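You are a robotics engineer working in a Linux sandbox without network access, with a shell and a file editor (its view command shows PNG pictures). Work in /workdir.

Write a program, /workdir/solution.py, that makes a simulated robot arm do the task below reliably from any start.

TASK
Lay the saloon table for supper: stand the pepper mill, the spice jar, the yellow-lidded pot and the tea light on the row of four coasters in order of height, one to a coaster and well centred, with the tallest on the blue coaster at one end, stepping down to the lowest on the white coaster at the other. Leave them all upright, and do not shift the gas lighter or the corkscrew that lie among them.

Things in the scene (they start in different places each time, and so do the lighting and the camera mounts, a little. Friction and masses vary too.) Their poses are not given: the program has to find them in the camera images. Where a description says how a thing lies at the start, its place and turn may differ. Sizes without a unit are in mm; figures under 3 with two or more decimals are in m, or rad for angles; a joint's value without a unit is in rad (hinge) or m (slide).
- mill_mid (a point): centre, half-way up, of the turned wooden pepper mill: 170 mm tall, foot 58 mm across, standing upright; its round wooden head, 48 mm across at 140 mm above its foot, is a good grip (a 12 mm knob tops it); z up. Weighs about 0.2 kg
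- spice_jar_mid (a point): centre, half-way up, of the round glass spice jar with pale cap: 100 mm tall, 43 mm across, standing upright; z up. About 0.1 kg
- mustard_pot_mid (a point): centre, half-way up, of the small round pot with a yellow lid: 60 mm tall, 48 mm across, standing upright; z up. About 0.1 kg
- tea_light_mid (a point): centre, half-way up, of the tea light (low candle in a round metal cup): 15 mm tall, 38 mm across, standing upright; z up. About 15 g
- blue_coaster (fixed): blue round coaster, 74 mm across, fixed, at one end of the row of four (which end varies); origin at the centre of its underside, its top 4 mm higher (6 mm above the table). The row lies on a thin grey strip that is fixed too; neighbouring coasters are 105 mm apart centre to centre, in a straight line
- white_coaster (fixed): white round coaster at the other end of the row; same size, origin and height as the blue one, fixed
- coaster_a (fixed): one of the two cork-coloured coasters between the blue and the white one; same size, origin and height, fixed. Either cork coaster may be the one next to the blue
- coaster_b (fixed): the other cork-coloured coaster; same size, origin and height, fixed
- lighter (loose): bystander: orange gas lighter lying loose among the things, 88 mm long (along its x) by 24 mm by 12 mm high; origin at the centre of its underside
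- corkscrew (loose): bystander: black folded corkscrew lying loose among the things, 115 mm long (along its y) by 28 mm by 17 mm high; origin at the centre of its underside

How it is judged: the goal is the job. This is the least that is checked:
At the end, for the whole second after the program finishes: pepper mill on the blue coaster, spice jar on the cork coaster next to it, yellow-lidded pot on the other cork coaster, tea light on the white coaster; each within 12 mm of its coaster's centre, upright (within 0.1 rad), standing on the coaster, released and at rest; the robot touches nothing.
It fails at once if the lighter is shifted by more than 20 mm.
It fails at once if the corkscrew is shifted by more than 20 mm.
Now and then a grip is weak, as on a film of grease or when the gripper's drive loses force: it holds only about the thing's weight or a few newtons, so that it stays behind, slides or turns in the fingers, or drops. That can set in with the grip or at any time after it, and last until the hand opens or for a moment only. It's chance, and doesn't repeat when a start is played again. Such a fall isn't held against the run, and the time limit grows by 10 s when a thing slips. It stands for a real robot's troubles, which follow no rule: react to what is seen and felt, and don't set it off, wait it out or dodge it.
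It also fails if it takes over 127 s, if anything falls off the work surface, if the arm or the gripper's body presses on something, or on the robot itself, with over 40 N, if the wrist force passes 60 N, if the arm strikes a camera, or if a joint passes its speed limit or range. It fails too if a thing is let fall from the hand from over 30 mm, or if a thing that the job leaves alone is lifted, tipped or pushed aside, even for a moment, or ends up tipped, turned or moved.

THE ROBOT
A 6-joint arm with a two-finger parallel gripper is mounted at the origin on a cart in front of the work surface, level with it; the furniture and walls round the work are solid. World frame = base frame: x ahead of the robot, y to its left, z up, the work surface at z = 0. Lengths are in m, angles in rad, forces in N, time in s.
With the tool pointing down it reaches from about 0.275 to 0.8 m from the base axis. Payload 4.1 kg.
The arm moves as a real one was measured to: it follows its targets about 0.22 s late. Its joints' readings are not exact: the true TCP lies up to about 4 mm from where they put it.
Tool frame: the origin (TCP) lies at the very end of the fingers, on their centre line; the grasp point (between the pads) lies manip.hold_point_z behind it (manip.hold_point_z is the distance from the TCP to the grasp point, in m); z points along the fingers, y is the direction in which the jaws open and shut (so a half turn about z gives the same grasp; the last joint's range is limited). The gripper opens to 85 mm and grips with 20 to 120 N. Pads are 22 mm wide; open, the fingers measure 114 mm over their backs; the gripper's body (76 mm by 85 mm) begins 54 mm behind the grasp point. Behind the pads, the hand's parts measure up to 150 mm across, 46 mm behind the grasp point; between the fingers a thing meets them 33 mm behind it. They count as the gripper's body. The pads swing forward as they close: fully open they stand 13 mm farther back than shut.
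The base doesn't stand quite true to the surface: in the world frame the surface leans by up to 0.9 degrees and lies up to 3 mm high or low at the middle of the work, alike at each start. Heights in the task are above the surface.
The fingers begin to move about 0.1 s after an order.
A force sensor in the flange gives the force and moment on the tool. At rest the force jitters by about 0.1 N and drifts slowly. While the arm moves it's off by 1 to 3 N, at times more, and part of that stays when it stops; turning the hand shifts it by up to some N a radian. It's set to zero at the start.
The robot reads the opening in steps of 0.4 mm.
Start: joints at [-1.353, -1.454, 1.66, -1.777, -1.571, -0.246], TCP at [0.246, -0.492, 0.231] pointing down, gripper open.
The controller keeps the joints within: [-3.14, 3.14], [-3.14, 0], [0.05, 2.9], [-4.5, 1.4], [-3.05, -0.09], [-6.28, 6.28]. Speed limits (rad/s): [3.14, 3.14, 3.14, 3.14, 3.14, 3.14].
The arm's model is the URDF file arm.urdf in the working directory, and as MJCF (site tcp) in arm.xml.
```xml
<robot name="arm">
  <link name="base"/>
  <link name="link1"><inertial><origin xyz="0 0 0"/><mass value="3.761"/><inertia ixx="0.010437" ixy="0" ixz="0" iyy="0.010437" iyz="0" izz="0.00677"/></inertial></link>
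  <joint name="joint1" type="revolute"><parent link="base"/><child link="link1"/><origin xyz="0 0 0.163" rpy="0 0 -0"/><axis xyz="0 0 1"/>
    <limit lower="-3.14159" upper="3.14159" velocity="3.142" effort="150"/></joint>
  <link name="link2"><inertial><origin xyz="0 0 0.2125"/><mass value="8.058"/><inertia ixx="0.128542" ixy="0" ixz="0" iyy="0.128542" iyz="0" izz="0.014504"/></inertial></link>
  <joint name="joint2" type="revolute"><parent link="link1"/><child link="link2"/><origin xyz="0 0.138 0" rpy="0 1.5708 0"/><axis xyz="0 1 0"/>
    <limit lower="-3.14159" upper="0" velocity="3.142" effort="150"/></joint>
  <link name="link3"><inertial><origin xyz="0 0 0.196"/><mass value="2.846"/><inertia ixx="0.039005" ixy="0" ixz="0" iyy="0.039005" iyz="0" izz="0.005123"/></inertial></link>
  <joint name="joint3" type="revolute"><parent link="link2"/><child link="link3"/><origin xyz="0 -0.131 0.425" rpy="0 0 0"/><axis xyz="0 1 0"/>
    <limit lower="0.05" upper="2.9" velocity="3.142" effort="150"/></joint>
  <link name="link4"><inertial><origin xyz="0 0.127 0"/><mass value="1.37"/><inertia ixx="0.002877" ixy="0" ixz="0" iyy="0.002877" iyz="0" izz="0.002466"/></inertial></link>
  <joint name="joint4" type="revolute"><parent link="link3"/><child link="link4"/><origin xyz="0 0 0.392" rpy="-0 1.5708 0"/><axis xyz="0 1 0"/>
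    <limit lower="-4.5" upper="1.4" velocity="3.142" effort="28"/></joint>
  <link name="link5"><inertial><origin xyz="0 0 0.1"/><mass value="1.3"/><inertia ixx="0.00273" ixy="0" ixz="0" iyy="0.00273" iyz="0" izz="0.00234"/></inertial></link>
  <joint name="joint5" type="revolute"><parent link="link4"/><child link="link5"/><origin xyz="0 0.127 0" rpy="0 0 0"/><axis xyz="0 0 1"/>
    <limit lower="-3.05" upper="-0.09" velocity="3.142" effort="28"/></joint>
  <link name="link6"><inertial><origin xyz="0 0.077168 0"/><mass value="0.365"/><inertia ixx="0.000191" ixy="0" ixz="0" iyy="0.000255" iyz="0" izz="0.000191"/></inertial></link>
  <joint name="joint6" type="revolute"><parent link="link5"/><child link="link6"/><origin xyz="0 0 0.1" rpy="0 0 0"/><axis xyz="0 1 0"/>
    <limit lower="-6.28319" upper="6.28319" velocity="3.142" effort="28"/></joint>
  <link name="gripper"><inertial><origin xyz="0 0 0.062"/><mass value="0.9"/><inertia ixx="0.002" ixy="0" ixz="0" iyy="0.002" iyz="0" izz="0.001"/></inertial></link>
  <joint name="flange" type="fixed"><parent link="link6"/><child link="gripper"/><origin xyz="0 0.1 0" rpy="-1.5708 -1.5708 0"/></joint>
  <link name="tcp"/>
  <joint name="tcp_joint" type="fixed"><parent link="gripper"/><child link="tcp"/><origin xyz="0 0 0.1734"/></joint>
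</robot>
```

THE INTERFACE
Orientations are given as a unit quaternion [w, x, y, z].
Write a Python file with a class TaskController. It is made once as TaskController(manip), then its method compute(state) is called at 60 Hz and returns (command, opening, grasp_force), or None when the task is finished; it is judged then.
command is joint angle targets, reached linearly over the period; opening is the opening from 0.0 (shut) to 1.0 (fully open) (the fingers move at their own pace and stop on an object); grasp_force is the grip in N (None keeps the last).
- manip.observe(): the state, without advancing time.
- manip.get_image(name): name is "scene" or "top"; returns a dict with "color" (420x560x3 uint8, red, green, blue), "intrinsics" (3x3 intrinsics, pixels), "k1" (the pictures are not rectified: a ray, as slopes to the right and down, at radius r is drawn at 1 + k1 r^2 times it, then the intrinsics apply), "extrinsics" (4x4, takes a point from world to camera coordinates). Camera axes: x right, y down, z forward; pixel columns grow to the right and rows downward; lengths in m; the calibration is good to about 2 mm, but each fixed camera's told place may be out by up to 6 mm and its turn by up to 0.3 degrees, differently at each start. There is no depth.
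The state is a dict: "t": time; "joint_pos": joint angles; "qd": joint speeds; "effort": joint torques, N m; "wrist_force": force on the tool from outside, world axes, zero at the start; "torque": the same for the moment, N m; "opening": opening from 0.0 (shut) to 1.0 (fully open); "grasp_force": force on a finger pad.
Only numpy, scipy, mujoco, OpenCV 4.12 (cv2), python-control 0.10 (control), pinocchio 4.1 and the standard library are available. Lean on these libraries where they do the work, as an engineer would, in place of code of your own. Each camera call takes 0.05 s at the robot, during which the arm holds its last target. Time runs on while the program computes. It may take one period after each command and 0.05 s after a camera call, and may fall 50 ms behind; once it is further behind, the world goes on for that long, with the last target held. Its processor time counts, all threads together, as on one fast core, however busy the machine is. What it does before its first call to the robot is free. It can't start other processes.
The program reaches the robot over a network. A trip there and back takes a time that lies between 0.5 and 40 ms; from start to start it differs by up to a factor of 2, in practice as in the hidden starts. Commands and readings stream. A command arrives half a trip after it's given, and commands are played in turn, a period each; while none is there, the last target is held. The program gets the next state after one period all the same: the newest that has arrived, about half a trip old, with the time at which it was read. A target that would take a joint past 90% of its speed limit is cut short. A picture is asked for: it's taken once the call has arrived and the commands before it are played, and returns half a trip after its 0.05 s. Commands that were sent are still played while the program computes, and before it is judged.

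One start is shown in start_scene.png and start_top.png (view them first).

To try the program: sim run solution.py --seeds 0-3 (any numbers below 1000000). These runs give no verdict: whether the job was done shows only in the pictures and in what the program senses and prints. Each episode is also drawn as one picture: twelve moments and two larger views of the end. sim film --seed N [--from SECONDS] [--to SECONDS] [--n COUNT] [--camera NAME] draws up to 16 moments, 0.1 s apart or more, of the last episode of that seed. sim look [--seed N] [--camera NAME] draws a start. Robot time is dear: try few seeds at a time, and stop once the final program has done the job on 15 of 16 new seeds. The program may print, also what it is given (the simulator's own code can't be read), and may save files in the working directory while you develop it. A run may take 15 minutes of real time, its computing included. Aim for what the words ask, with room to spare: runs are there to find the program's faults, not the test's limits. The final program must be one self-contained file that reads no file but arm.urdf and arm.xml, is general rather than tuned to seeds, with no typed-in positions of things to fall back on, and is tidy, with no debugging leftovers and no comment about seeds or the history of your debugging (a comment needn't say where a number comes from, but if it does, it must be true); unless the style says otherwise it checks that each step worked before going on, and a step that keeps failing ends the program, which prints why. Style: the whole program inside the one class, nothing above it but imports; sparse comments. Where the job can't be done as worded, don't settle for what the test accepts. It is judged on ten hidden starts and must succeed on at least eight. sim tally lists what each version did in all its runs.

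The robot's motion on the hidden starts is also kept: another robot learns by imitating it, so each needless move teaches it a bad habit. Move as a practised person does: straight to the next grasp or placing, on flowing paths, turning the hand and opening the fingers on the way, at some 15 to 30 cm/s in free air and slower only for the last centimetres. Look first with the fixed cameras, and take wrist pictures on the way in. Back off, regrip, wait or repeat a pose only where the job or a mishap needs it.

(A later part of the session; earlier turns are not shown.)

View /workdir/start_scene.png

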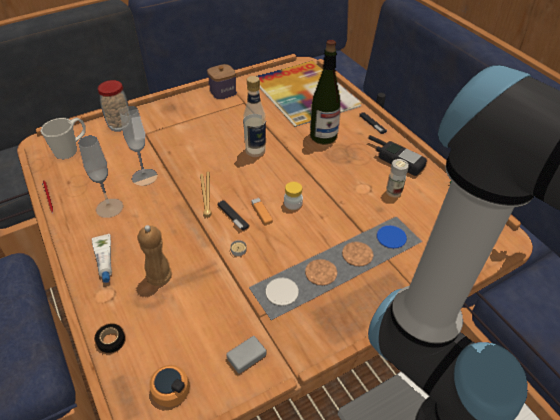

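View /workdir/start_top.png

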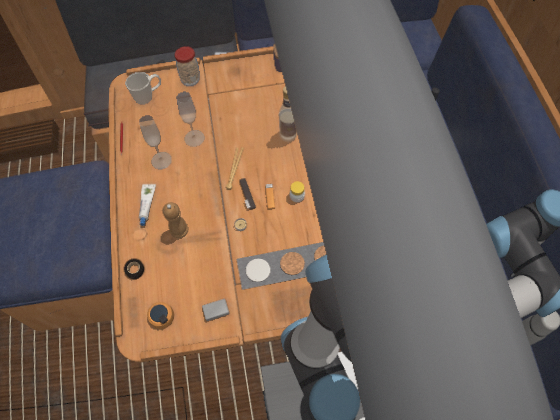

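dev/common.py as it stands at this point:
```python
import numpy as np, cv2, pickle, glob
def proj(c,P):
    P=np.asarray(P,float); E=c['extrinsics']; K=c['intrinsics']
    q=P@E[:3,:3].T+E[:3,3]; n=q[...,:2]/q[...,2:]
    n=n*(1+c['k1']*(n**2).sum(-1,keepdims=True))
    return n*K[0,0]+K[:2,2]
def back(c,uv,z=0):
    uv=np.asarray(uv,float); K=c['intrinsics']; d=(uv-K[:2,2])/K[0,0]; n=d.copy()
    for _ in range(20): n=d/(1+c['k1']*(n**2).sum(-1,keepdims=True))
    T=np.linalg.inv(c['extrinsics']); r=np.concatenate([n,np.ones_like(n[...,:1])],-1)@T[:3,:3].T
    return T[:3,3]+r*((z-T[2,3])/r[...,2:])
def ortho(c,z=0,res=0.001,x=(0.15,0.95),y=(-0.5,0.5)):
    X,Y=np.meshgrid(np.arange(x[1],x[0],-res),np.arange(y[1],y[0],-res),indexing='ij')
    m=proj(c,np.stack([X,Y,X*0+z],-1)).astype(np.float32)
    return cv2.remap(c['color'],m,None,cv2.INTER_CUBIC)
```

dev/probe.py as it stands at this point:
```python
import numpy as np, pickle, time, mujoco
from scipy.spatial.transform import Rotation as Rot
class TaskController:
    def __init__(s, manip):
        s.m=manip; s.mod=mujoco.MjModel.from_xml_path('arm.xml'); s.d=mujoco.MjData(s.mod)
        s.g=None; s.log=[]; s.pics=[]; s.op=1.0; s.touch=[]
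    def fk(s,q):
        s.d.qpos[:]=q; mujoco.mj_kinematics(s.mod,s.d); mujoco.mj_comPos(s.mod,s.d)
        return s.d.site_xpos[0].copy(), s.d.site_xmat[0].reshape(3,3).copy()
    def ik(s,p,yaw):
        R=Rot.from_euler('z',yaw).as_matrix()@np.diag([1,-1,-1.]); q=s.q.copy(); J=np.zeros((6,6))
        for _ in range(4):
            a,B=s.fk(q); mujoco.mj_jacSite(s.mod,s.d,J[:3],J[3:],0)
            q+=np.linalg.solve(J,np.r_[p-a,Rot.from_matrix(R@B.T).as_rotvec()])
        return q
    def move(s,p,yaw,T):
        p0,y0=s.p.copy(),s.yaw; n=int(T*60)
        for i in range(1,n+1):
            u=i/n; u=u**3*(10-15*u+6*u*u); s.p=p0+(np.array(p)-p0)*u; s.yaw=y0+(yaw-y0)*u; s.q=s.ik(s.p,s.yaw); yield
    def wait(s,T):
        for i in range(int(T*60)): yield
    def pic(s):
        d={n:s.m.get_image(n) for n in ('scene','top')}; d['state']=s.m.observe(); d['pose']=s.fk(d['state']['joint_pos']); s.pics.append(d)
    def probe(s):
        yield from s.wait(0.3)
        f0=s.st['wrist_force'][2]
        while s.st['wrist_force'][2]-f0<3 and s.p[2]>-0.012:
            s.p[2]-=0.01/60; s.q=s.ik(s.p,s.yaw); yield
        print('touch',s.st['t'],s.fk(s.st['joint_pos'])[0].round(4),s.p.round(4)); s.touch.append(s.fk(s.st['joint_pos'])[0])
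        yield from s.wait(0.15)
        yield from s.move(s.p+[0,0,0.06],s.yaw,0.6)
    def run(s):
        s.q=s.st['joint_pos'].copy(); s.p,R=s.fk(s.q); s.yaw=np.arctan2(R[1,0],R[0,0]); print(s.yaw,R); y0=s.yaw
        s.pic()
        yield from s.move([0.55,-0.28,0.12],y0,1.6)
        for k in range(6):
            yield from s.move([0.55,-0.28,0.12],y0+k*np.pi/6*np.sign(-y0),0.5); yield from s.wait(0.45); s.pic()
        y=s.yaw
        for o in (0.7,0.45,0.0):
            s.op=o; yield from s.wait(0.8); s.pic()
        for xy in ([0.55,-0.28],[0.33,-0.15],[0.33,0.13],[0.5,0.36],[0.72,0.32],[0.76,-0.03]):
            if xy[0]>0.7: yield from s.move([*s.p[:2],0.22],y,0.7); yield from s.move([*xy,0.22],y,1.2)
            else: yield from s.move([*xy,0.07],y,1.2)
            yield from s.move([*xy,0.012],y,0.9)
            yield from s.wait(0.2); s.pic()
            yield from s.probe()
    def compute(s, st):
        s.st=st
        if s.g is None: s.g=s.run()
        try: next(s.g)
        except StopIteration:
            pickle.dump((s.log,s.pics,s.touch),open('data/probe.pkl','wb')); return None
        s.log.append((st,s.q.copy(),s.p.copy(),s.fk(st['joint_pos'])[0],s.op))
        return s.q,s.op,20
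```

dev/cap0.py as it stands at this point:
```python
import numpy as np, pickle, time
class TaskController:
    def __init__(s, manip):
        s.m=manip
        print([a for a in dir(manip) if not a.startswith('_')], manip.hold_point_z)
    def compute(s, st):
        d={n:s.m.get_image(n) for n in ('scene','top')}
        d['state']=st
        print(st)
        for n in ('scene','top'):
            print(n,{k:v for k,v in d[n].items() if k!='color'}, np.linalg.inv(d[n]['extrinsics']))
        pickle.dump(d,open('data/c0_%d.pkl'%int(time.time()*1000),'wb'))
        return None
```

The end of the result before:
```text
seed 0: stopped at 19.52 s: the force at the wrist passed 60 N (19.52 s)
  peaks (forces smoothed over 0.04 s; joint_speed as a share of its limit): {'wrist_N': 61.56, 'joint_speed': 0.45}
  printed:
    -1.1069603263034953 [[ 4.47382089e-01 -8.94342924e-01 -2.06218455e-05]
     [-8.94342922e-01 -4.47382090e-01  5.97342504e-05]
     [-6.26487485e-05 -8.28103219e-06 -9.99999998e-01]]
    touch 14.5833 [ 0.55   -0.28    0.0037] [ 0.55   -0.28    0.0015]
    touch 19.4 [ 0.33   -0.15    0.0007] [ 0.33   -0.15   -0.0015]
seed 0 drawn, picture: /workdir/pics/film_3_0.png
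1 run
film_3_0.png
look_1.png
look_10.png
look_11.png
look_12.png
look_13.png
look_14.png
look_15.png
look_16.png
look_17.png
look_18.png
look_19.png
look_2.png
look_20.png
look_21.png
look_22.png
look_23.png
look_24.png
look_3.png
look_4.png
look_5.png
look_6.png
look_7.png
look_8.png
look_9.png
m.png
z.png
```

```bash
cd /workdir; python3 - <<'E'
s=open('dev/probe.py').read()
s=s.replace("s.p[2]-=0.01/60","s.p[2]-=0.004/60").replace("-f0<3 ","-f0<1.5 ")
s=s.replace("        yield from s.wait(0.15)\n","        s.p[2]+=0.002; s.q=s.ik(s.p,s.yaw)\n        yield from s.wait(0.15)\n")
s=s.replace("[*xy,0.012]","[*xy,0.008]").replace("            yield from s.probe()\n","            yield from s.probe()\n            pickle.dump((s.log,s.pics,s.touch),open('data/probe.pkl','wb'))\n")
s=s.replace("[0.33,-0.15],","[0.33,-0.15],")
open('dev/probe.py','w').write(s)
E
sim run dev/probe.py --seeds 0
```

```text
seed 0: ran (44.97 s, 0.28 s of it while the program computed)
  peaks (forces smoothed over 0.04 s; joint_speed as a share of its limit): {'wrist_N': 15.36, 'joint_speed': 0.45}
  printed:
    -1.1069603263034953 [[ 4.47382089e-01 -8.94342924e-01 -2.06218455e-05]
     [-8.94342922e-01 -4.47382090e-01  5.97342504e-05]
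     [-6.26487485e-05 -8.28103219e-06 -9.99999998e-01]]
    touch 14.8333 [ 0.55   -0.28    0.0037] [ 0.55   -0.28    0.0028]
    touch 20.3333 [ 0.33   -0.15    0.0008] [ 3.3e-01 -1.5e-01 -1.0e-04]
    touch 26.1667 [ 0.33    0.13   -0.0006] [ 0.33    0.13   -0.0015]
    touch 31.6833 [0.5    0.36   0.0007] [ 5.0e-01  3.6e-01 -2.0e-04]
    touch 37.4 [0.72   0.32   0.0029] [0.72  0.32  0.002]
    touch 42.7417 [ 0.76   -0.03    0.0044] [ 0.76   -0.03    0.0035]
seed 0 drawn, picture: /workdir/pics/film_4_0.png
1 run
```

```bash
cd /workdir; cat > dev/a1.py <<'E'
import sys; sys.path.insert(0,'dev')
from common import *
log,pics,touch=pickle.load(open('data/probe.pkl','rb'))
T=np.array(touch); A=np.c_[np.ones(6),T[:,0]-0.55,T[:,1]]; c=np.linalg.lstsq(A,T[:,2],rcond=None)[0]; print(c,(A@c-T[:,2])*1000)
t=np.array([l[0]['t'] for l in log]); pc=np.array([l[2] for l in log]); pm=np.array([l[3] for l in log]); F=np.array([l[0]['wrist_force'] for l in log]); op=np.array([l[0]['opening'] for l in log]); oc=np.array([l[4] for l in log])
for lag in range(10,18): print(lag,np.abs(pm[lag:]-pc[:-lag]).max(0)*1000)
i=np.argmin(abs(t-20.2))
for k in range(i,i+30): print(round(t[k],3),(pc[k,2]*1000).round(2),(pm[k,2]*1000).round(2),F[k].round(1))
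i=np.argmax(oc<0.1)
print(op[i-2:i+45].round(2))
print([round(p['state']['t'],3) for p in pics]); print(np.diff(t)[np.diff(t)>0.02])
ims=[]
for p in pics[1:]:
    c=p['scene']; u,v=proj(c,p['pose'][0]+[0,0,0.05]).astype(int); im=cv2.copyMakeBorder(c['color'],60,60,60,60,0)[v:v+120,u+10:u+110,::-1]
    im=cv2.resize(im,None,fx=4,fy=4,interpolation=cv2.INTER_CUBIC); w=(proj(c,p['pose'][0])-[u-50,v-60]+.5)*4
    cv2.circle(im,tuple(w.astype(int)),3,(0,255,0),-1); ims.append(im)
cv2.imwrite('pics/m.png',np.vstack([np.hstack(ims[i*5:i*5+5]) for i in range(3)]))
E
python3 dev/a1.py
```

View /workdir/pics/m.png

```text
[ 0.00238298  0.01012707 -0.00391699] [-0.19795601 -0.01219835  0.24124769 -0.21670267 -0.01437536  0.1999847 ]
10 [22.05300346 34.96731841 27.08783539]
11 [16.60011419 27.00248391 21.02348345]
12 [11.8722374  19.56582676 16.01567549]
13 [ 8.13319419 13.40762963 12.48849715]
14 [5.91740419 9.27164612 9.89489828]
15 [ 9.96059213 15.3084222  14.35709367]
16 [14.94441436 22.79871641 19.85613449]
17 [20.44043488 30.80057445 26.13805182]
20.2 0.33 1.29 [ -6.5 -13.5   0.4]
20.217 0.27 1.21 [ -6.8 -13.5   0.4]
20.233 0.2 1.15 [ -6.7 -13.5   0.1]
20.25 0.13 1.07 [ -6.7 -13.4   0.2]
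20.267 0.07 0.99 [ -6.6 -13.5   0.1]
20.283 0.0 0.95 [ -6.8 -13.7   0.3]
20.3 -0.07 0.86 [ -6.7 -13.5   0.4]
20.317 -0.13 0.78 [ -6.5 -13.5   0.3]
20.333 1.87 0.76 [ -6.9 -13.1   2.2]
20.35 1.87 0.68 [ -8.2 -11.8   6.4]
20.367 1.87 0.64 [ -9.8 -10.6  10.8]
20.383 1.87 0.61 [-10.9  -9.3  14.4]
20.4 1.87 0.6 [-11.6  -8.9  15.6]
20.417 1.87 0.65 [-10.5  -9.9  11.7]
20.433 1.87 0.71 [ -8.8 -11.6   6.2]
20.45 1.87 0.74 [ -7.5 -12.9   1.6]
20.467 1.87 0.81 [ -6.6 -13.8  -0. ]
20.483 1.88 0.9 [ -6.5 -13.7   0. ]
20.5 1.96 0.98 [ -6.4 -13.7  -0. ]
20.517 2.17 1.07 [ -6.7 -13.7   0.1]
20.533 2.56 1.14 [ -6.3 -13.7   0.1]
20.55 3.16 1.23 [ -6.5 -13.8  -0.1]
20.567 4.0 1.31 [ -6.4 -13.7  -0. ]
20.583 5.09 1.39 [ -6.4 -13.5   0.1]
20.6 6.45 1.44 [ -6.2 -13.7  -0. ]
20.617 8.08 1.53 [ -6.3 -13.5  -0.3]
20.633 9.96 1.66 [ -6.3 -13.9  -0.5]
20.65 12.1 1.82 [ -6.3 -13.7  -0.4]
20.667 14.46 2.03 [ -6.3 -13.5  -0.8]
20.683 17.03 2.35 [ -6.2 -13.8  -0.8]
[0.45 0.45 0.45 0.45 0.45 0.45 0.45 0.45 0.45 0.44 0.42 0.4  0.37 0.34
 0.31 0.28 0.25 0.22 0.19 0.16 0.13 0.11 0.08 0.05 0.02 0.   0.   0.
 0.   0.   0.   0.   0.   0.   0.   0.   0.   0.   0.   0.   0.   0.
 0.   0.   0.   0.   0.  ]
[0.108, 2.775, 3.842, 4.908, 5.975, 7.042, 8.1, 9.008, 9.917, 10.825, 13.233, 18.0, 23.5, 29.333, 35.6, 41.325]
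[0.125  0.1334 0.1333 0.1333 0.1334 0.1333 0.125  0.125  0.125  0.125
 0.125  0.1334 0.1334 0.1333 0.0667 0.1334 0.075  0.1334]
```

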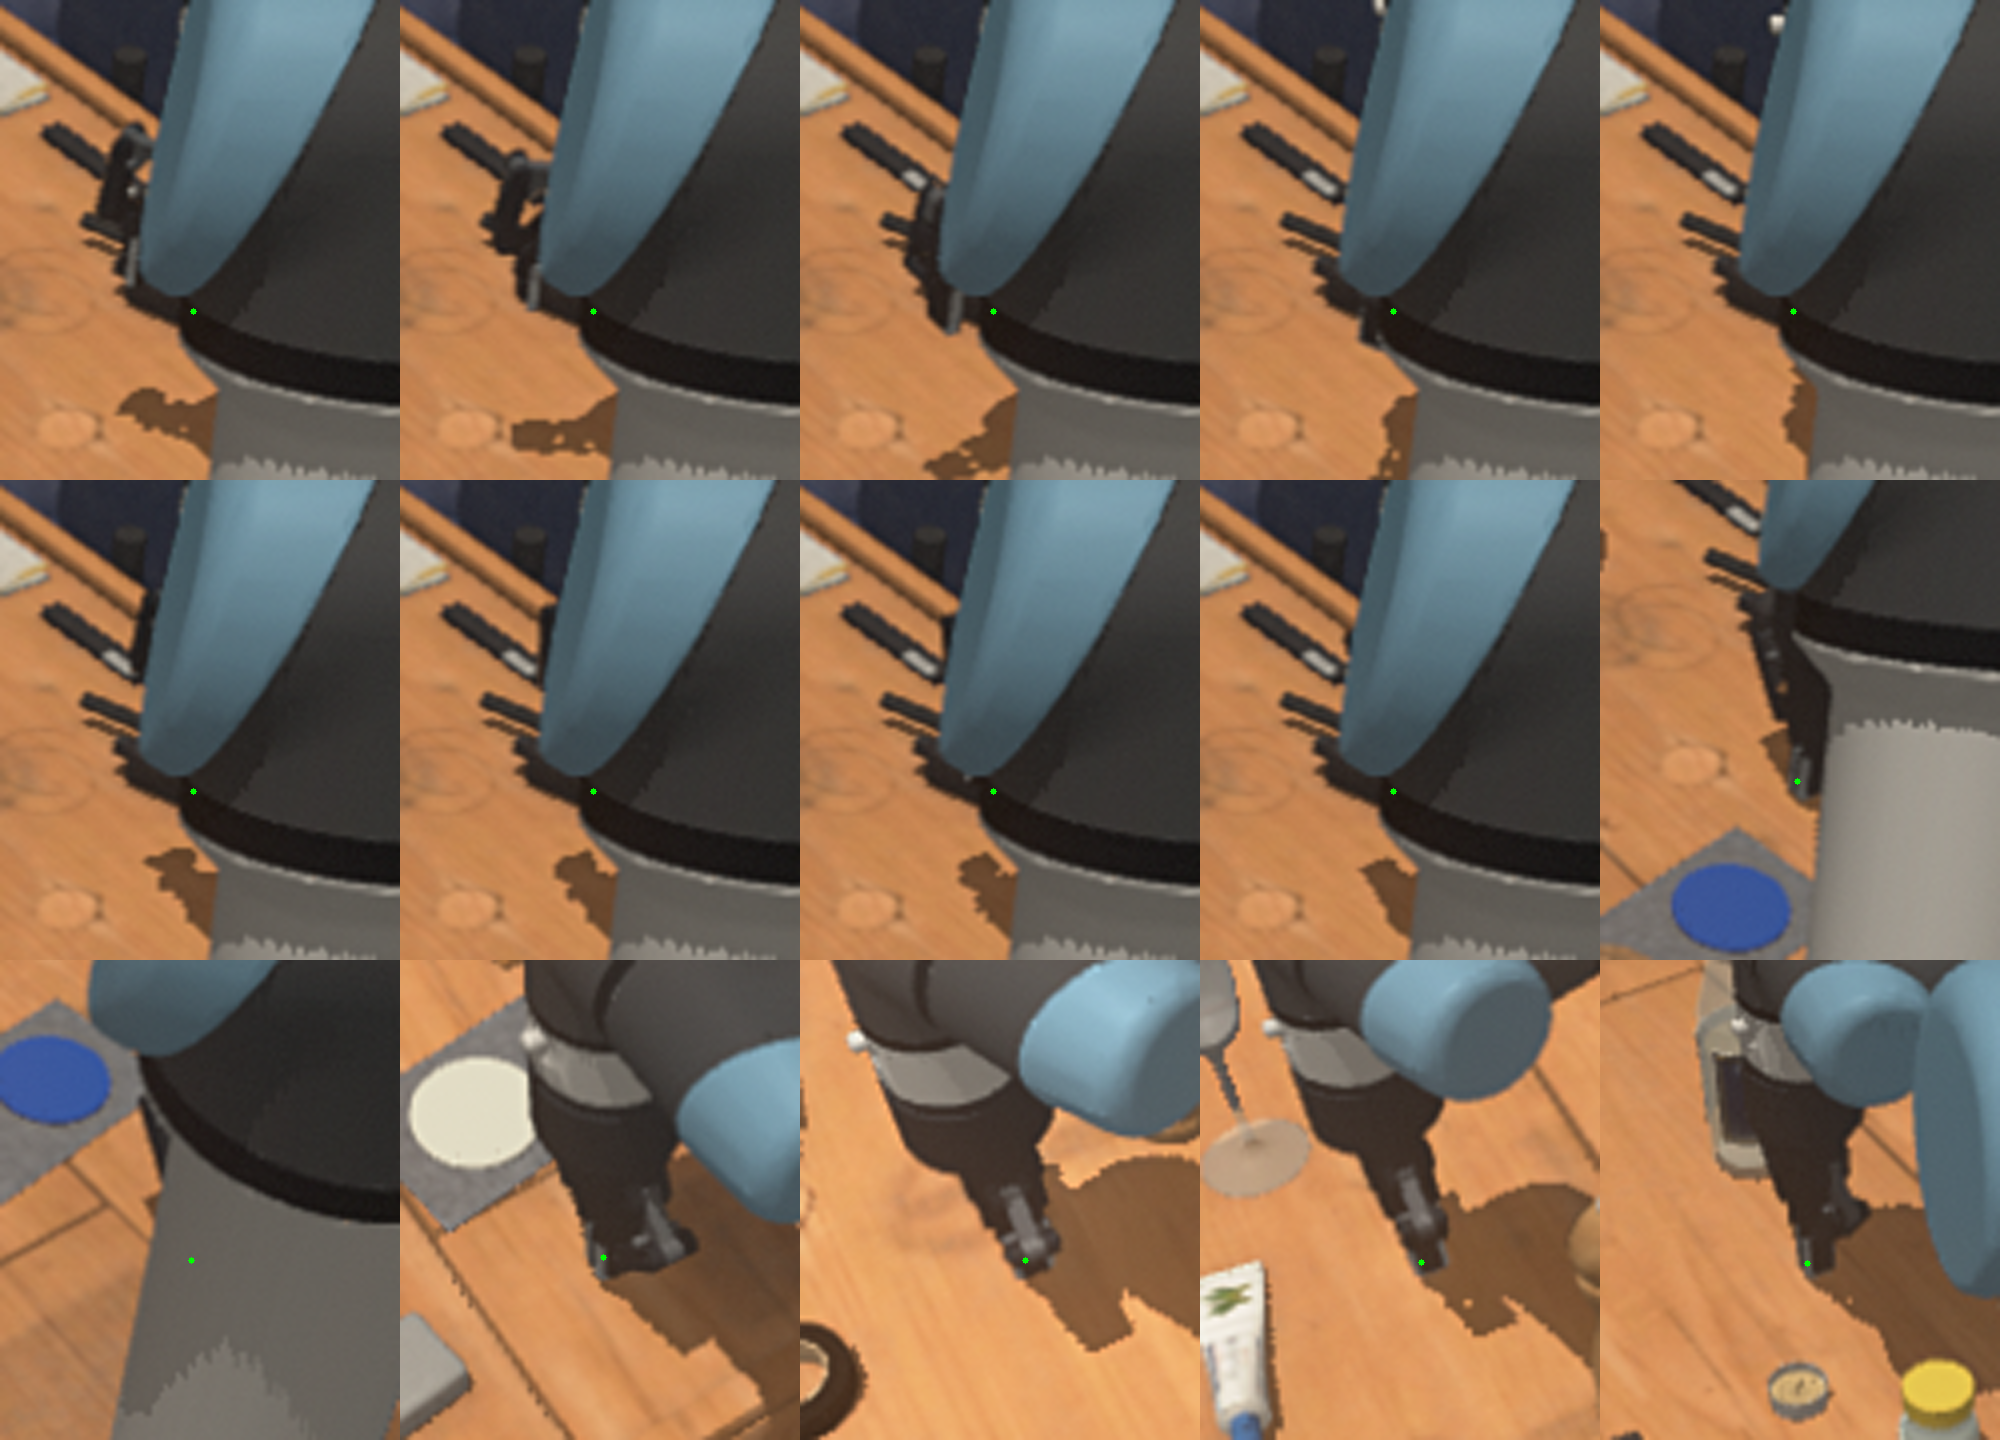

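```bash
cd /workdir; cat > dev/cap0.py <<'E'
import numpy as np, pickle, time
class TaskController:
    def __init__(s, manip): s.m=manip
    def compute(s, st):
        d={n:s.m.get_image(n) for n in ('scene','top')}
        d['state']=st; key=int(abs(d['scene']['extrinsics'][0,3])*1e7)
        pickle.dump(d,open('data/c0_%d.pkl'%key,'wb')); print(key)
        return None
E
rm data/c0_*; sim run dev/cap0.py --seeds 0-23 > data/cap.txt; python3 - <<'E'
import re,os
t=open('data/cap.txt').read()
for s,k in re.findall(r'seed (\d+): ran.*?printed:\s+(\d+)',t,re.S): os.rename(f'data/c0_{k}.pkl',f'data/s{int(s):03d}.pkl')
E
ls data
cat > dev/a2.py <<'E'
import sys; sys.path.insert(0,'dev')
from common import *
from scipy import signal, optimize
log,pics,touch=pickle.load(open('data/probe.pkl','rb'))
t=np.array([l[0]['t'] for l in log]); qc=np.array([l[1] for l in log]); qm=np.array([l[0]['joint_pos'] for l in log])
tt=np.arange(t[0],t[-1],1/240)
for j in range(6):
    def f(p):
        u=np.interp(tt-p[0],t,qc[:,j])-qc[0,j]
        for tau in p[1:]:
            a=np.exp(-1/240/abs(tau)); u=signal.lfilter([1-a],[1,-a],u)
        return np.interp(t,tt,u)+qc[0,j]-qm[:,j]
    r=optimize.least_squares(f,[0.03,0.15,0.02]); print(j,r.x,np.abs(r.fun).max(),r.fun.std())
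E
python3 dev/a2.py
```

```text
cap.txt
probe.pkl
s000.pkl
s001.pkl
s002.pkl
s003.pkl
s004.pkl
s005.pkl
s006.pkl
s007.pkl
s008.pkl
s009.pkl
s010.pkl
s011.pkl
s012.pkl
s013.pkl
s014.pkl
s015.pkl
s016.pkl
s017.pkl
s018.pkl
s019.pkl
s020.pkl
s021.pkl
s022.pkl
s023.pkl
0 [0.06788982 0.06137375 0.10853014] 0.0005193961003613912 8.59212131227791e-05
1 [0.07095472 0.05542211 0.11151509] 0.0006992095432516443 0.0001405804875607819
2 [0.0683124  0.05761948 0.11190317] 0.0005843922407429147 7.484959532069765e-05
3 [0.0617539  0.06475209 0.11131888] 0.0010230869499612272 4.732855515911638e-05
4 [0.03 0.15 0.02] 0.0002113801369154622 4.1381168474223656e-05
5 [0.06415715 0.06068604 0.11304697] 0.0004116804131685803 6.325113359880306e-05
```

```bash
cd /workdir; cat > dev/ba.py <<'E'
import sys; sys.path.insert(0,'dev')
from common import *
from scipy.spatial.transform import Rotation as Rot
from scipy.optimize import least_squares
import time
def tz(x,y): return 0.0024+0.0101*(x-0.55)-0.0039*y
RES=0.002
X,Y=np.meshgrid(np.arange(0.24,1.15,RES),np.arange(-0.46,0.56,RES),indexing='ij'); G=np.stack([X,Y,tz(X,Y)],-1)
def flat(c):
    L=np.log(cv2.remap(c['color'],proj(c,G).astype(np.float32),None,cv2.INTER_CUBIC).astype(np.float32)+4)
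    u=L[...,1]-L[...,0]; v=L[...,2]-L[...,0]
    w=(v<-0.5); u0,v0=np.median(u[w]),np.median(v[w])
    m=((abs(u-u0)<0.09)&(abs(v-v0)<0.2)).astype(np.uint8)
    m=cv2.morphologyEx(m,cv2.MORPH_CLOSE,np.ones((3,3),np.uint8))
    m=cv2.erode(m,np.ones((7,7),np.uint8))
    g=cv2.GaussianBlur(L[...,0],(0,0),1.2)-cv2.GaussianBlur(L[...,0],(0,0),3)
    return g,m
def moved(c,p):
    T=np.linalg.inv(c['extrinsics']); T[:3,:3]=Rot.from_rotvec(p[3:]).as_matrix()@T[:3,:3]; T[:3,3]+=p[:3]
    return dict(c,extrinsics=np.linalg.inv(T))
def match(a,b,S=9,H=14):
    (ga,ma),(gb,mb)=a,b; out=[]
    ga=np.tanh(ga/0.02)*ma; gb=np.tanh(gb/0.02)*mb
    for i in range(H+S,ga.shape[0]-H-S,H):
        for j in range(H+S,ga.shape[1]-H-S,H):
            if (ma[i-H:i+H,j-H:j+H]&mb[i-H:i+H,j-H:j+H]).mean()<0.75: continue
            r=cv2.matchTemplate(gb[i-H-S:i+H+S,j-H-S:j+H+S],ga[i-H:i+H,j-H:j+H],cv2.TM_CCOEFF_NORMED)
            _,mx,_,(x,y)=cv2.minMaxLoc(r)
            if mx<0.6 or not(0<x<2*S and 0<y<2*S): continue
            n=r[y-1:y+2,x-1:x+2]; g=np.array([n[2,1]-n[0,1],n[1,2]-n[1,0]])/2; xy=(n[2,2]+n[0,0]-n[0,2]-n[2,0])/4
            Hs=-np.array([[n[2,1]+n[0,1]-2*mx,xy],[xy,n[1,2]+n[1,0]-2*mx]]); e,V=np.linalg.eigh(Hs)
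            if e[0]<=0.005: continue
            d=(np.array([y,x])-S+np.linalg.solve(Hs,g))*RES
            W=(V*np.sqrt(np.maximum(e-0.02,0)/(1.02-mx)))@V.T
            out.append((G[i,j],d,W))
    return [np.array(k) for k in zip(*out)]
def jac(c,P):
    uv=proj(c,P); J=[]
    for k in range(6):
        p=np.zeros(6); p[k]=1e-4; c2=moved(c,p); q=back(c2,uv,P[:,2:]); J.append((q-P)[:,:2]/1e-4)
    return np.stack(J,-1)
SIG=np.array([.003]*3+[.002]*3)
def ba(d,sig=0.001,verbose=False):
    P,D,W=match(flat(d['scene']),flat(d['top']))
    J=np.concatenate([jac(d['scene'],P),-jac(d['top'],P)],-1)*np.tile(SIG,2)
    A=(W@J).reshape(-1,12)/sig; b=(W@D[...,None]).ravel()/sig
    w=np.ones(len(b))
    for it in range(15):
        x=np.linalg.solve((A.T*w)@A+np.eye(12),(A.T*w)@b); r=A@x-b; w=1/(1+(r/max(0.4,4*0.6**it))**2)
    if verbose: print(len(P),np.median(abs(r)).round(2),x.round(1))
    x=x*np.tile(SIG,2)
    return moved(d['scene'],x[:6]),moved(d['top'],x[6:])
def field(a,b,Q):
    P,D,W=match(a,b,S=12)
    def B(P):
        x,y=P[:,0]-.55,P[:,1]; o=x*0; l=o+1
        return np.stack([np.stack([l,x,y,o,o,o,x*x,x*y],-1),np.stack([o,o,o,l,x,y,x*y,y*y],-1)],1)
    A=(W@B(P)).reshape(-1,8)*1000; b=(W@D[...,None]).ravel()*1000; w=np.ones(len(b))
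    for it in range(15):
        x=np.linalg.solve((A.T*w)@A,(A.T*w)@b); r=A@x-b; w=1/(1+(r/max(0.4,4*0.6**it))**2)
    return B(Q)@x
if __name__=='__main__':
    np.set_printoptions(suppress=True,linewidth=200)
    Q=np.array([[.5,0],[.6,.28],[.6,-.25]])
    ds=[pickle.load(open(f,'rb')) for f in sorted(glob.glob('data/s0*.pkl'))]
    ref=flat(ds[0]['scene']); E0=[];E1=[]
    for d in ds:
        t=time.time(); s,_=ba(d,verbose=True); t=time.time()-t
        E0.append(field(ref,flat(d['scene']),Q).ravel()*1000); E1.append(field(ref,flat(s),Q).ravel()*1000)
    E0=np.array(E0);E1=np.array(E1); m=E0.mean(0)
    print(np.c_[E0-m,E1-m].round(1)); print(E0.std(0),E1.std(0),E1.mean(0)-m,t)
E
python3 dev/ba.py
```

```text
430 0.19 [ 0.7  1.1 -0.8 -2.2 -2.6 -0.3 -0.7 -1.1  0.4  0.8  0.3  0.5]
416 0.18 [-1.   1.2  0.2 -1.2 -0.9 -0.6  1.  -1.2 -0.4 -0.4 -0.9  0.5]
319 0.18 [ 0.7  0.1  1.4 -1.8 -0.8 -0.6 -0.7 -0.1 -0.9  0.4  0.3  0.8]
362 0.17 [-0.2 -0.6  0.1  0.1 -0.3 -0.4  0.2  0.6  0.   0.5 -0.3  0.4]
133 0.82 [-0.4 -0.  -0.6  0.5 -0.1 -2.1  0.4  0.   0.4 -0.2 -0.5  2. ]
84 0.83 [-0.6  0.1 -0.4 -0.2 -0.3 -1.6  0.6 -0.1  0.2  0.1 -0.5  1.5]
131 0.43 [-0.3 -0.3  0.  -0.4  0.3 -0.   0.3  0.3  0.   0.4 -0.4 -0. ]
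243 0.27 [-0.1  0.   0.7 -0.7 -1.8  0.9  0.1 -0.  -0.4  0.3  0.9 -0.9]
84 0.49 [-0.7 -0.1  0.2  0.2  0.7 -0.8  0.7  0.1 -0.1 -0.2 -0.8  0.6]
176 0.3 [ 1.4  0.7 -0.5 -1.9 -0.6 -0.7 -1.4 -0.7  0.2  0.8  0.4  1. ]
387 0.19 [ 0.  -0.1 -0.7 -0.3 -0.5 -0.1 -0.   0.1  0.5  0.1 -0.4  0.1]
446 0.22 [-0.9  0.3 -0.6  0.1 -1.9 -0.8  0.9 -0.3  0.3  0.4 -0.2  0.6]
279 0.22 [-0.   0.4  0.   0.9 -0.5 -0.8  0.  -0.4 -0.1 -0.7 -0.1  0.8]
302 0.18 [ 0.7  0.3 -0.2 -0.1 -0.9 -0.1 -0.7 -0.3  0.1 -0.   0.5  0.3]
387 0.21 [-0.2  1.  -0.1 -1.9 -0.2  0.   0.2 -1.  -0.1  0.3 -0.7 -0.1]
101 0.74 [-0.1  0.6  1.3 -0.6  0.2  0.9  0.1 -0.6 -1.  -0.4 -0.1 -0.9]
172 0.39 [-0.9 -0.3  1.  -2.  -0.7  0.   0.9  0.3 -0.6  1.4 -0.4 -0.2]
351 0.18 [-1.5  0.3 -0.6 -0.3 -1.3 -1.5  1.5 -0.3  0.3  0.1 -0.5  1.3]
304 0.2 [ 0.2  0.9 -0.1 -0.7 -0.1  0.4 -0.2 -0.9 -0.1 -0.1 -0.4 -0.4]
285 0.16 [ 0.1  0.8 -0.6  0.4 -2.2 -0.4 -0.1 -0.8  0.3 -0.2  1.2  0.5]
440 0.23 [ 0.3  0.1 -0.4 -0.8  0.1  0.8 -0.3 -0.1  0.3  0.7 -0.9 -0.8]
306 0.21 [ 0.4  1.3 -0.4 -0.7 -0.6 -0.6 -0.4 -1.3  0.  -0.3 -0.1  0.7]
103 0.51 [ 0.2 -0.6  1.7  0.1 -0.8 -0.3 -0.2  0.6 -1.  -0.1  0.6  0.3]
459 0.21 [ 0.5  0.  -0.1 -0.9 -0.8 -1.  -0.5 -0.   0.1  0.7 -0.1  1.1]
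[[ -5.9  -2.1  -4.6  -2.8  -7.7  -1.4   2.4  -4.3   3.5  -4.1   2.   -5.6]
 [  1.8   2.1   1.5   0.8   1.4   3.6   1.7   1.3   1.7   0.9   1.9   1.2]
 [ -4.4   7.8  -4.4   6.1  -5.4   9.8   3.3   0.8   3.7   1.2   3.7   0. ]
 [  4.   -0.8   2.6  -0.1   5.7  -1.9   4.   -3.3   3.   -2.5   5.6  -4.7]
 [ -0.1  -1.1  -1.4   0.1   1.1  -1.4  -4.2  -1.5  -4.5  -1.7  -4.4  -1.7]
 [  4.9  -1.9   5.4   0.1   4.5  -1.5   4.   -3.7   3.5  -3.2   4.5  -3.5]
 [  7.2  -0.2   7.1   1.1   7.9  -1.    5.8  -1.8   5.3  -0.4   6.9  -2.8]
 [ -6.    1.5  -5.9   0.3  -7.1   2.5   1.4  -0.9   1.4  -0.4   1.9  -1.7]
 [  9.4  -4.2   9.4  -2.7  10.8  -6.9   5.2  -4.9   5.6  -3.7   6.2  -7.7]
 [ -2.1   2.8  -1.3   2.7  -2.8   3.2   2.8   0.1   3.5   0.3   2.8  -0.8]
 [  2.1   1.    3.3   1.4   1.6   0.3   2.3   0.6   3.4   0.6   1.9  -0. ]
 [ -4.7  -1.4  -6.2  -1.4  -4.   -1.2  -4.1  -1.7  -4.7  -1.7  -3.4  -2.1]
 [  1.7  -3.6   1.4  -3.3   2.6  -4.9   1.8  -1.9   2.5  -1.8   2.   -3. ]
 [ -0.4  -2.4   0.1  -1.6   0.1  -3.9   3.7  -2.    4.4  -1.1   4.3  -4. ]
 [  1.6   4.7   1.4   4.9   2.1   5.2   2.7   3.4   1.8   4.3   4.2   2.6]
 [ -4.8  -2.2  -3.9  -3.9  -6.3  -0.7  -1.7  -2.4  -0.9  -2.6  -2.1  -2.2]
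 [ -0.7   4.7  -0.3   2.9  -1.7   6.4   1.8  -2.4   1.8  -2.4   2.3  -3. ]
 [  5.1   3.    3.9   3.6   6.2   2.9   1.8   1.4   1.5   1.8   2.5   0.7]
 [ -1.1  -1.1  -0.4  -2.5  -2.2  -0.5   0.5   0.6   0.7  -0.5  -0.1   1. ]
 [ -4.4   2.2  -6.4   2.1  -3.5   2.7   0.2   4.3  -0.9   4.2   1.2   4.4]
 [  2.2  -7.8   2.9  -6.6   2.9  -9.7   3.3  -7.4   3.2  -6.2   4.7  -9.4]
 [  6.4  -2.5   7.4  -0.7   7.3  -3.8   8.2  -1.    9.3   0.8   9.2  -2.9]
 [ -9.6   2.4 -10.    0.7 -10.8   3.6  -3.7  -2.7  -3.   -2.6  -4.5  -3.3]
 [ -2.3  -0.9  -1.7  -1.1  -2.5  -1.2   1.   -4.4   2.   -4.3   0.9  -5.7]]
[4.67615237 3.30404848 4.77090811 2.86724285 5.38446029 4.24380614] [2.93720252 2.63139293 3.08964129 2.50369586 3.3475917  3.08788912] [ 1.84458796 -1.40202442  1.9867236  -1.047134    2.25364687 -2.26198912] 0.18384647369384766
```

```bash
cd /workdir; cat > dev/a3.py <<'E'
import sys; sys.path.insert(0,'dev')
from common import *
ims=[]
for s in (0,2,4,5,11,12,17,20,22):
    d=pickle.load(open(f'data/s{s:03d}.pkl','rb')); ims.append(cv2.resize(d['scene']['color'][120:310,110:430,::-1],None,fx=2,fy=2,interpolation=cv2.INTER_CUBIC))
cv2.imwrite('pics/m.png',np.vstack([np.hstack(ims[i*3:i*3+3]) for i in range(3)]))
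ims=[]
for s in (0,5,11,17):
    d=pickle.load(open(f'data/s{s:03d}.pkl','rb')); L=np.log(d['scene']['color'][120:310,110:430].astype(np.float32)+6)
    f=np.stack([L[...,1]-L[...,0],L[...,2]-L[...,0],L[...,0]],-1); m=np.median(f.reshape(-1,3),0); print(m); f-=m
    ims.append(np.hstack([cv2.applyColorMap(np.clip(128+f[...,k]*g,0,255).astype(np.uint8),cv2.COLORMAP_TURBO) for k,g in enumerate((256,128,128))]))
cv2.imwrite('pics/z.png',cv2.resize(np.vstack(ims),None,fx=2,fy=2,interpolation=cv2.INTER_NEAREST))
E
python3 dev/a3.py
```

View /workdir/pics/m.png

View /workdir/pics/z.png

```text
[-0.36503124 -0.79909563  5.31812   ]
[-0.2891779  -0.78667307  5.4071717 ]
[-0.3888259  -0.83975077  5.159055  ]
[-0.42488337 -0.909955    5.4161005 ]
```

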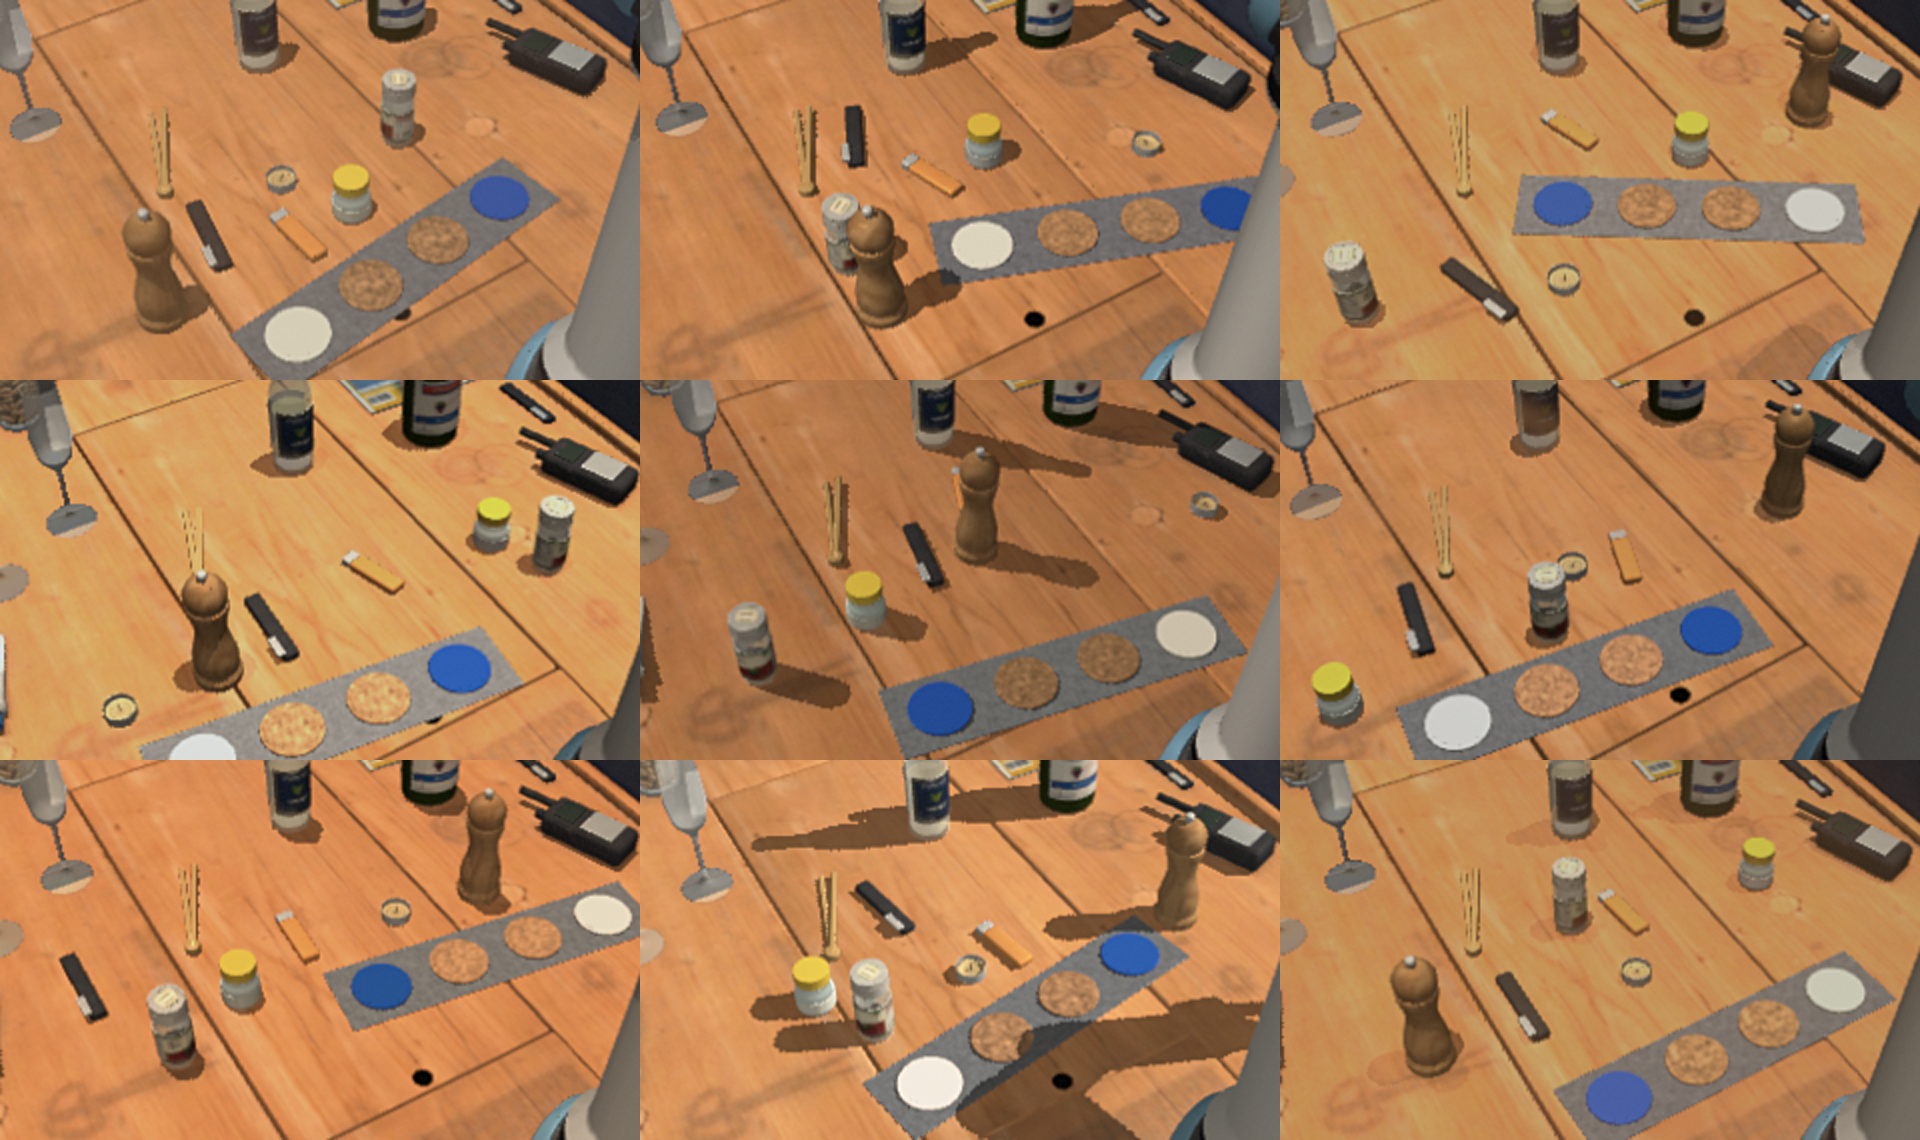

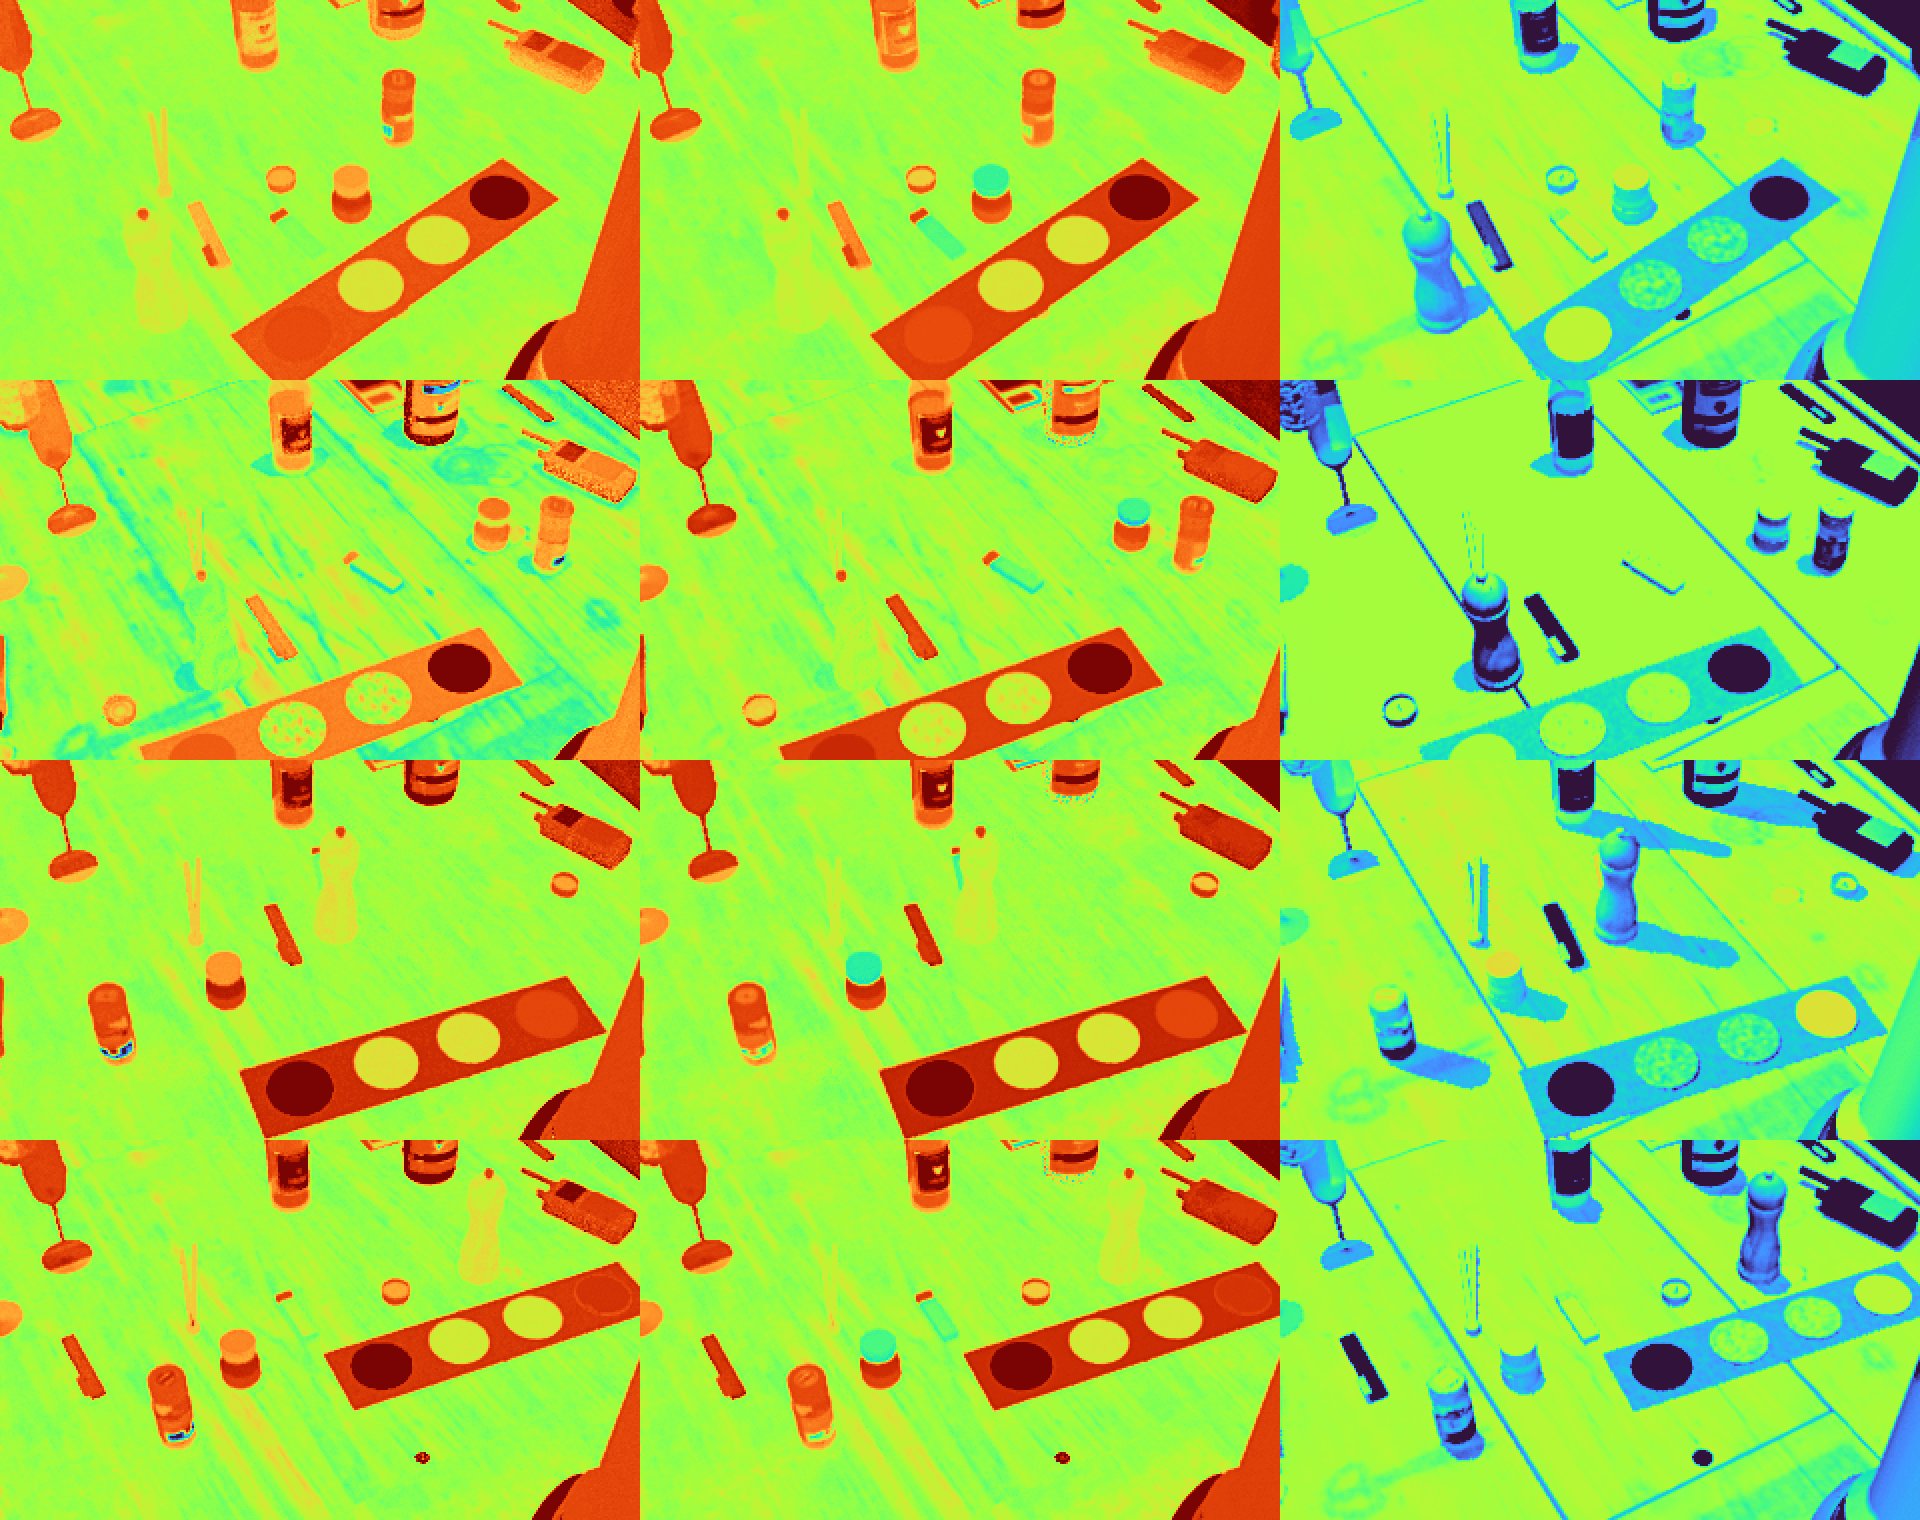

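```bash
cd /workdir; python3 - <<'E'
s=open('dev/probe.py').read()
a=s.index("        yield from s.move([0.55,-0.28,0.12],y0,1.6)"); b=s.index("    def compute")
s=s[:a]+'''        key=int(abs(s.pics[0]['scene']['extrinsics'][0,3])*1e7); print(key)
        yield from s.move([0.62,-0.02,0.2],y0,1.8)
        for k in range(8):
            s.op=(1,0.75)[k%2]
            yield from s.move([0.62-0.01*k,-0.02+0.035*k,0.2],y0+k*0.41,0.5); yield from s.wait(0.6); s.pic()
        y=s.yaw; s.op=0
        for xy in ([0.3,0.1],[0.72,0.32],[0.77,-0.03]):
            yield from s.move([*xy,0.2],y,1.0)
            yield from s.move([*xy,0.0024+0.0101*(xy[0]-.55)-0.0039*xy[1]+0.005],y,1.2)
            yield from s.wait(0.4)
            yield from s.probe()
            yield from s.move([*xy,0.2],y,0.7)
        pickle.dump((s.log,s.pics,s.touch),open('data/hand_%d.pkl'%key,'wb'))
'''+s[b:].replace("data/probe.pkl","data/junk.pkl")
open('dev/probe2.py','w').write(s)
E
sim run dev/probe2.py --seeds 11,17 || sim run dev/probe2.py --seeds 17
```

```text
seed 11: ran (29.24 s, 0.08 s of it while the program computed)
  peaks (forces smoothed over 0.04 s; joint_speed as a share of its limit): {'wrist_N': 52.32, 'joint_speed': 0.76}
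  printed:
    -1.106996325104938 [[ 4.47349891e-01 -8.94359029e-01  4.16906025e-05]
     [-8.94359022e-01 -4.47349893e-01 -1.10832411e-04]
     [ 1.17774254e-04  1.22945007e-05 -9.99999993e-01]]
    3050097
    touch 16.0583 [ 0.3     0.1    -0.0008] [ 0.3     0.1    -0.0016]
    touch 21.875 [0.72   0.32   0.0029] [0.72  0.32  0.002]
    touch 26.4083 [ 0.7724 -0.0303  0.0154] [ 0.77  -0.03   0.009]
seed 17: ran (29.33 s, 0.07 s of it while the program computed)
  peaks (forces smoothed over 0.04 s; joint_speed as a share of its limit): {'wrist_N': 52.48, 'joint_speed': 0.76}
  printed:
    -1.1070683265132308 [[ 4.47285498e-01 -8.94391236e-01 -6.31502717e-06]
     [-8.94391235e-01 -4.47285497e-01  5.06090744e-05]
     [-4.80889327e-05 -1.69886001e-05 -9.99999999e-01]]
    3210302
    touch 16.0917 [ 0.3     0.1    -0.0008] [ 0.3     0.1    -0.0016]
    touch 20.625 [0.7215 0.3208 0.0131] [0.72   0.32   0.0071]
    touch 26.5083 [ 0.77   -0.03    0.0045] [ 0.77   -0.03    0.0036]
seed 11 drawn, picture: /workdir/pics/film_30_11.png
seed 17 drawn, picture: /workdir/pics/film_30_17.png
2 run
```

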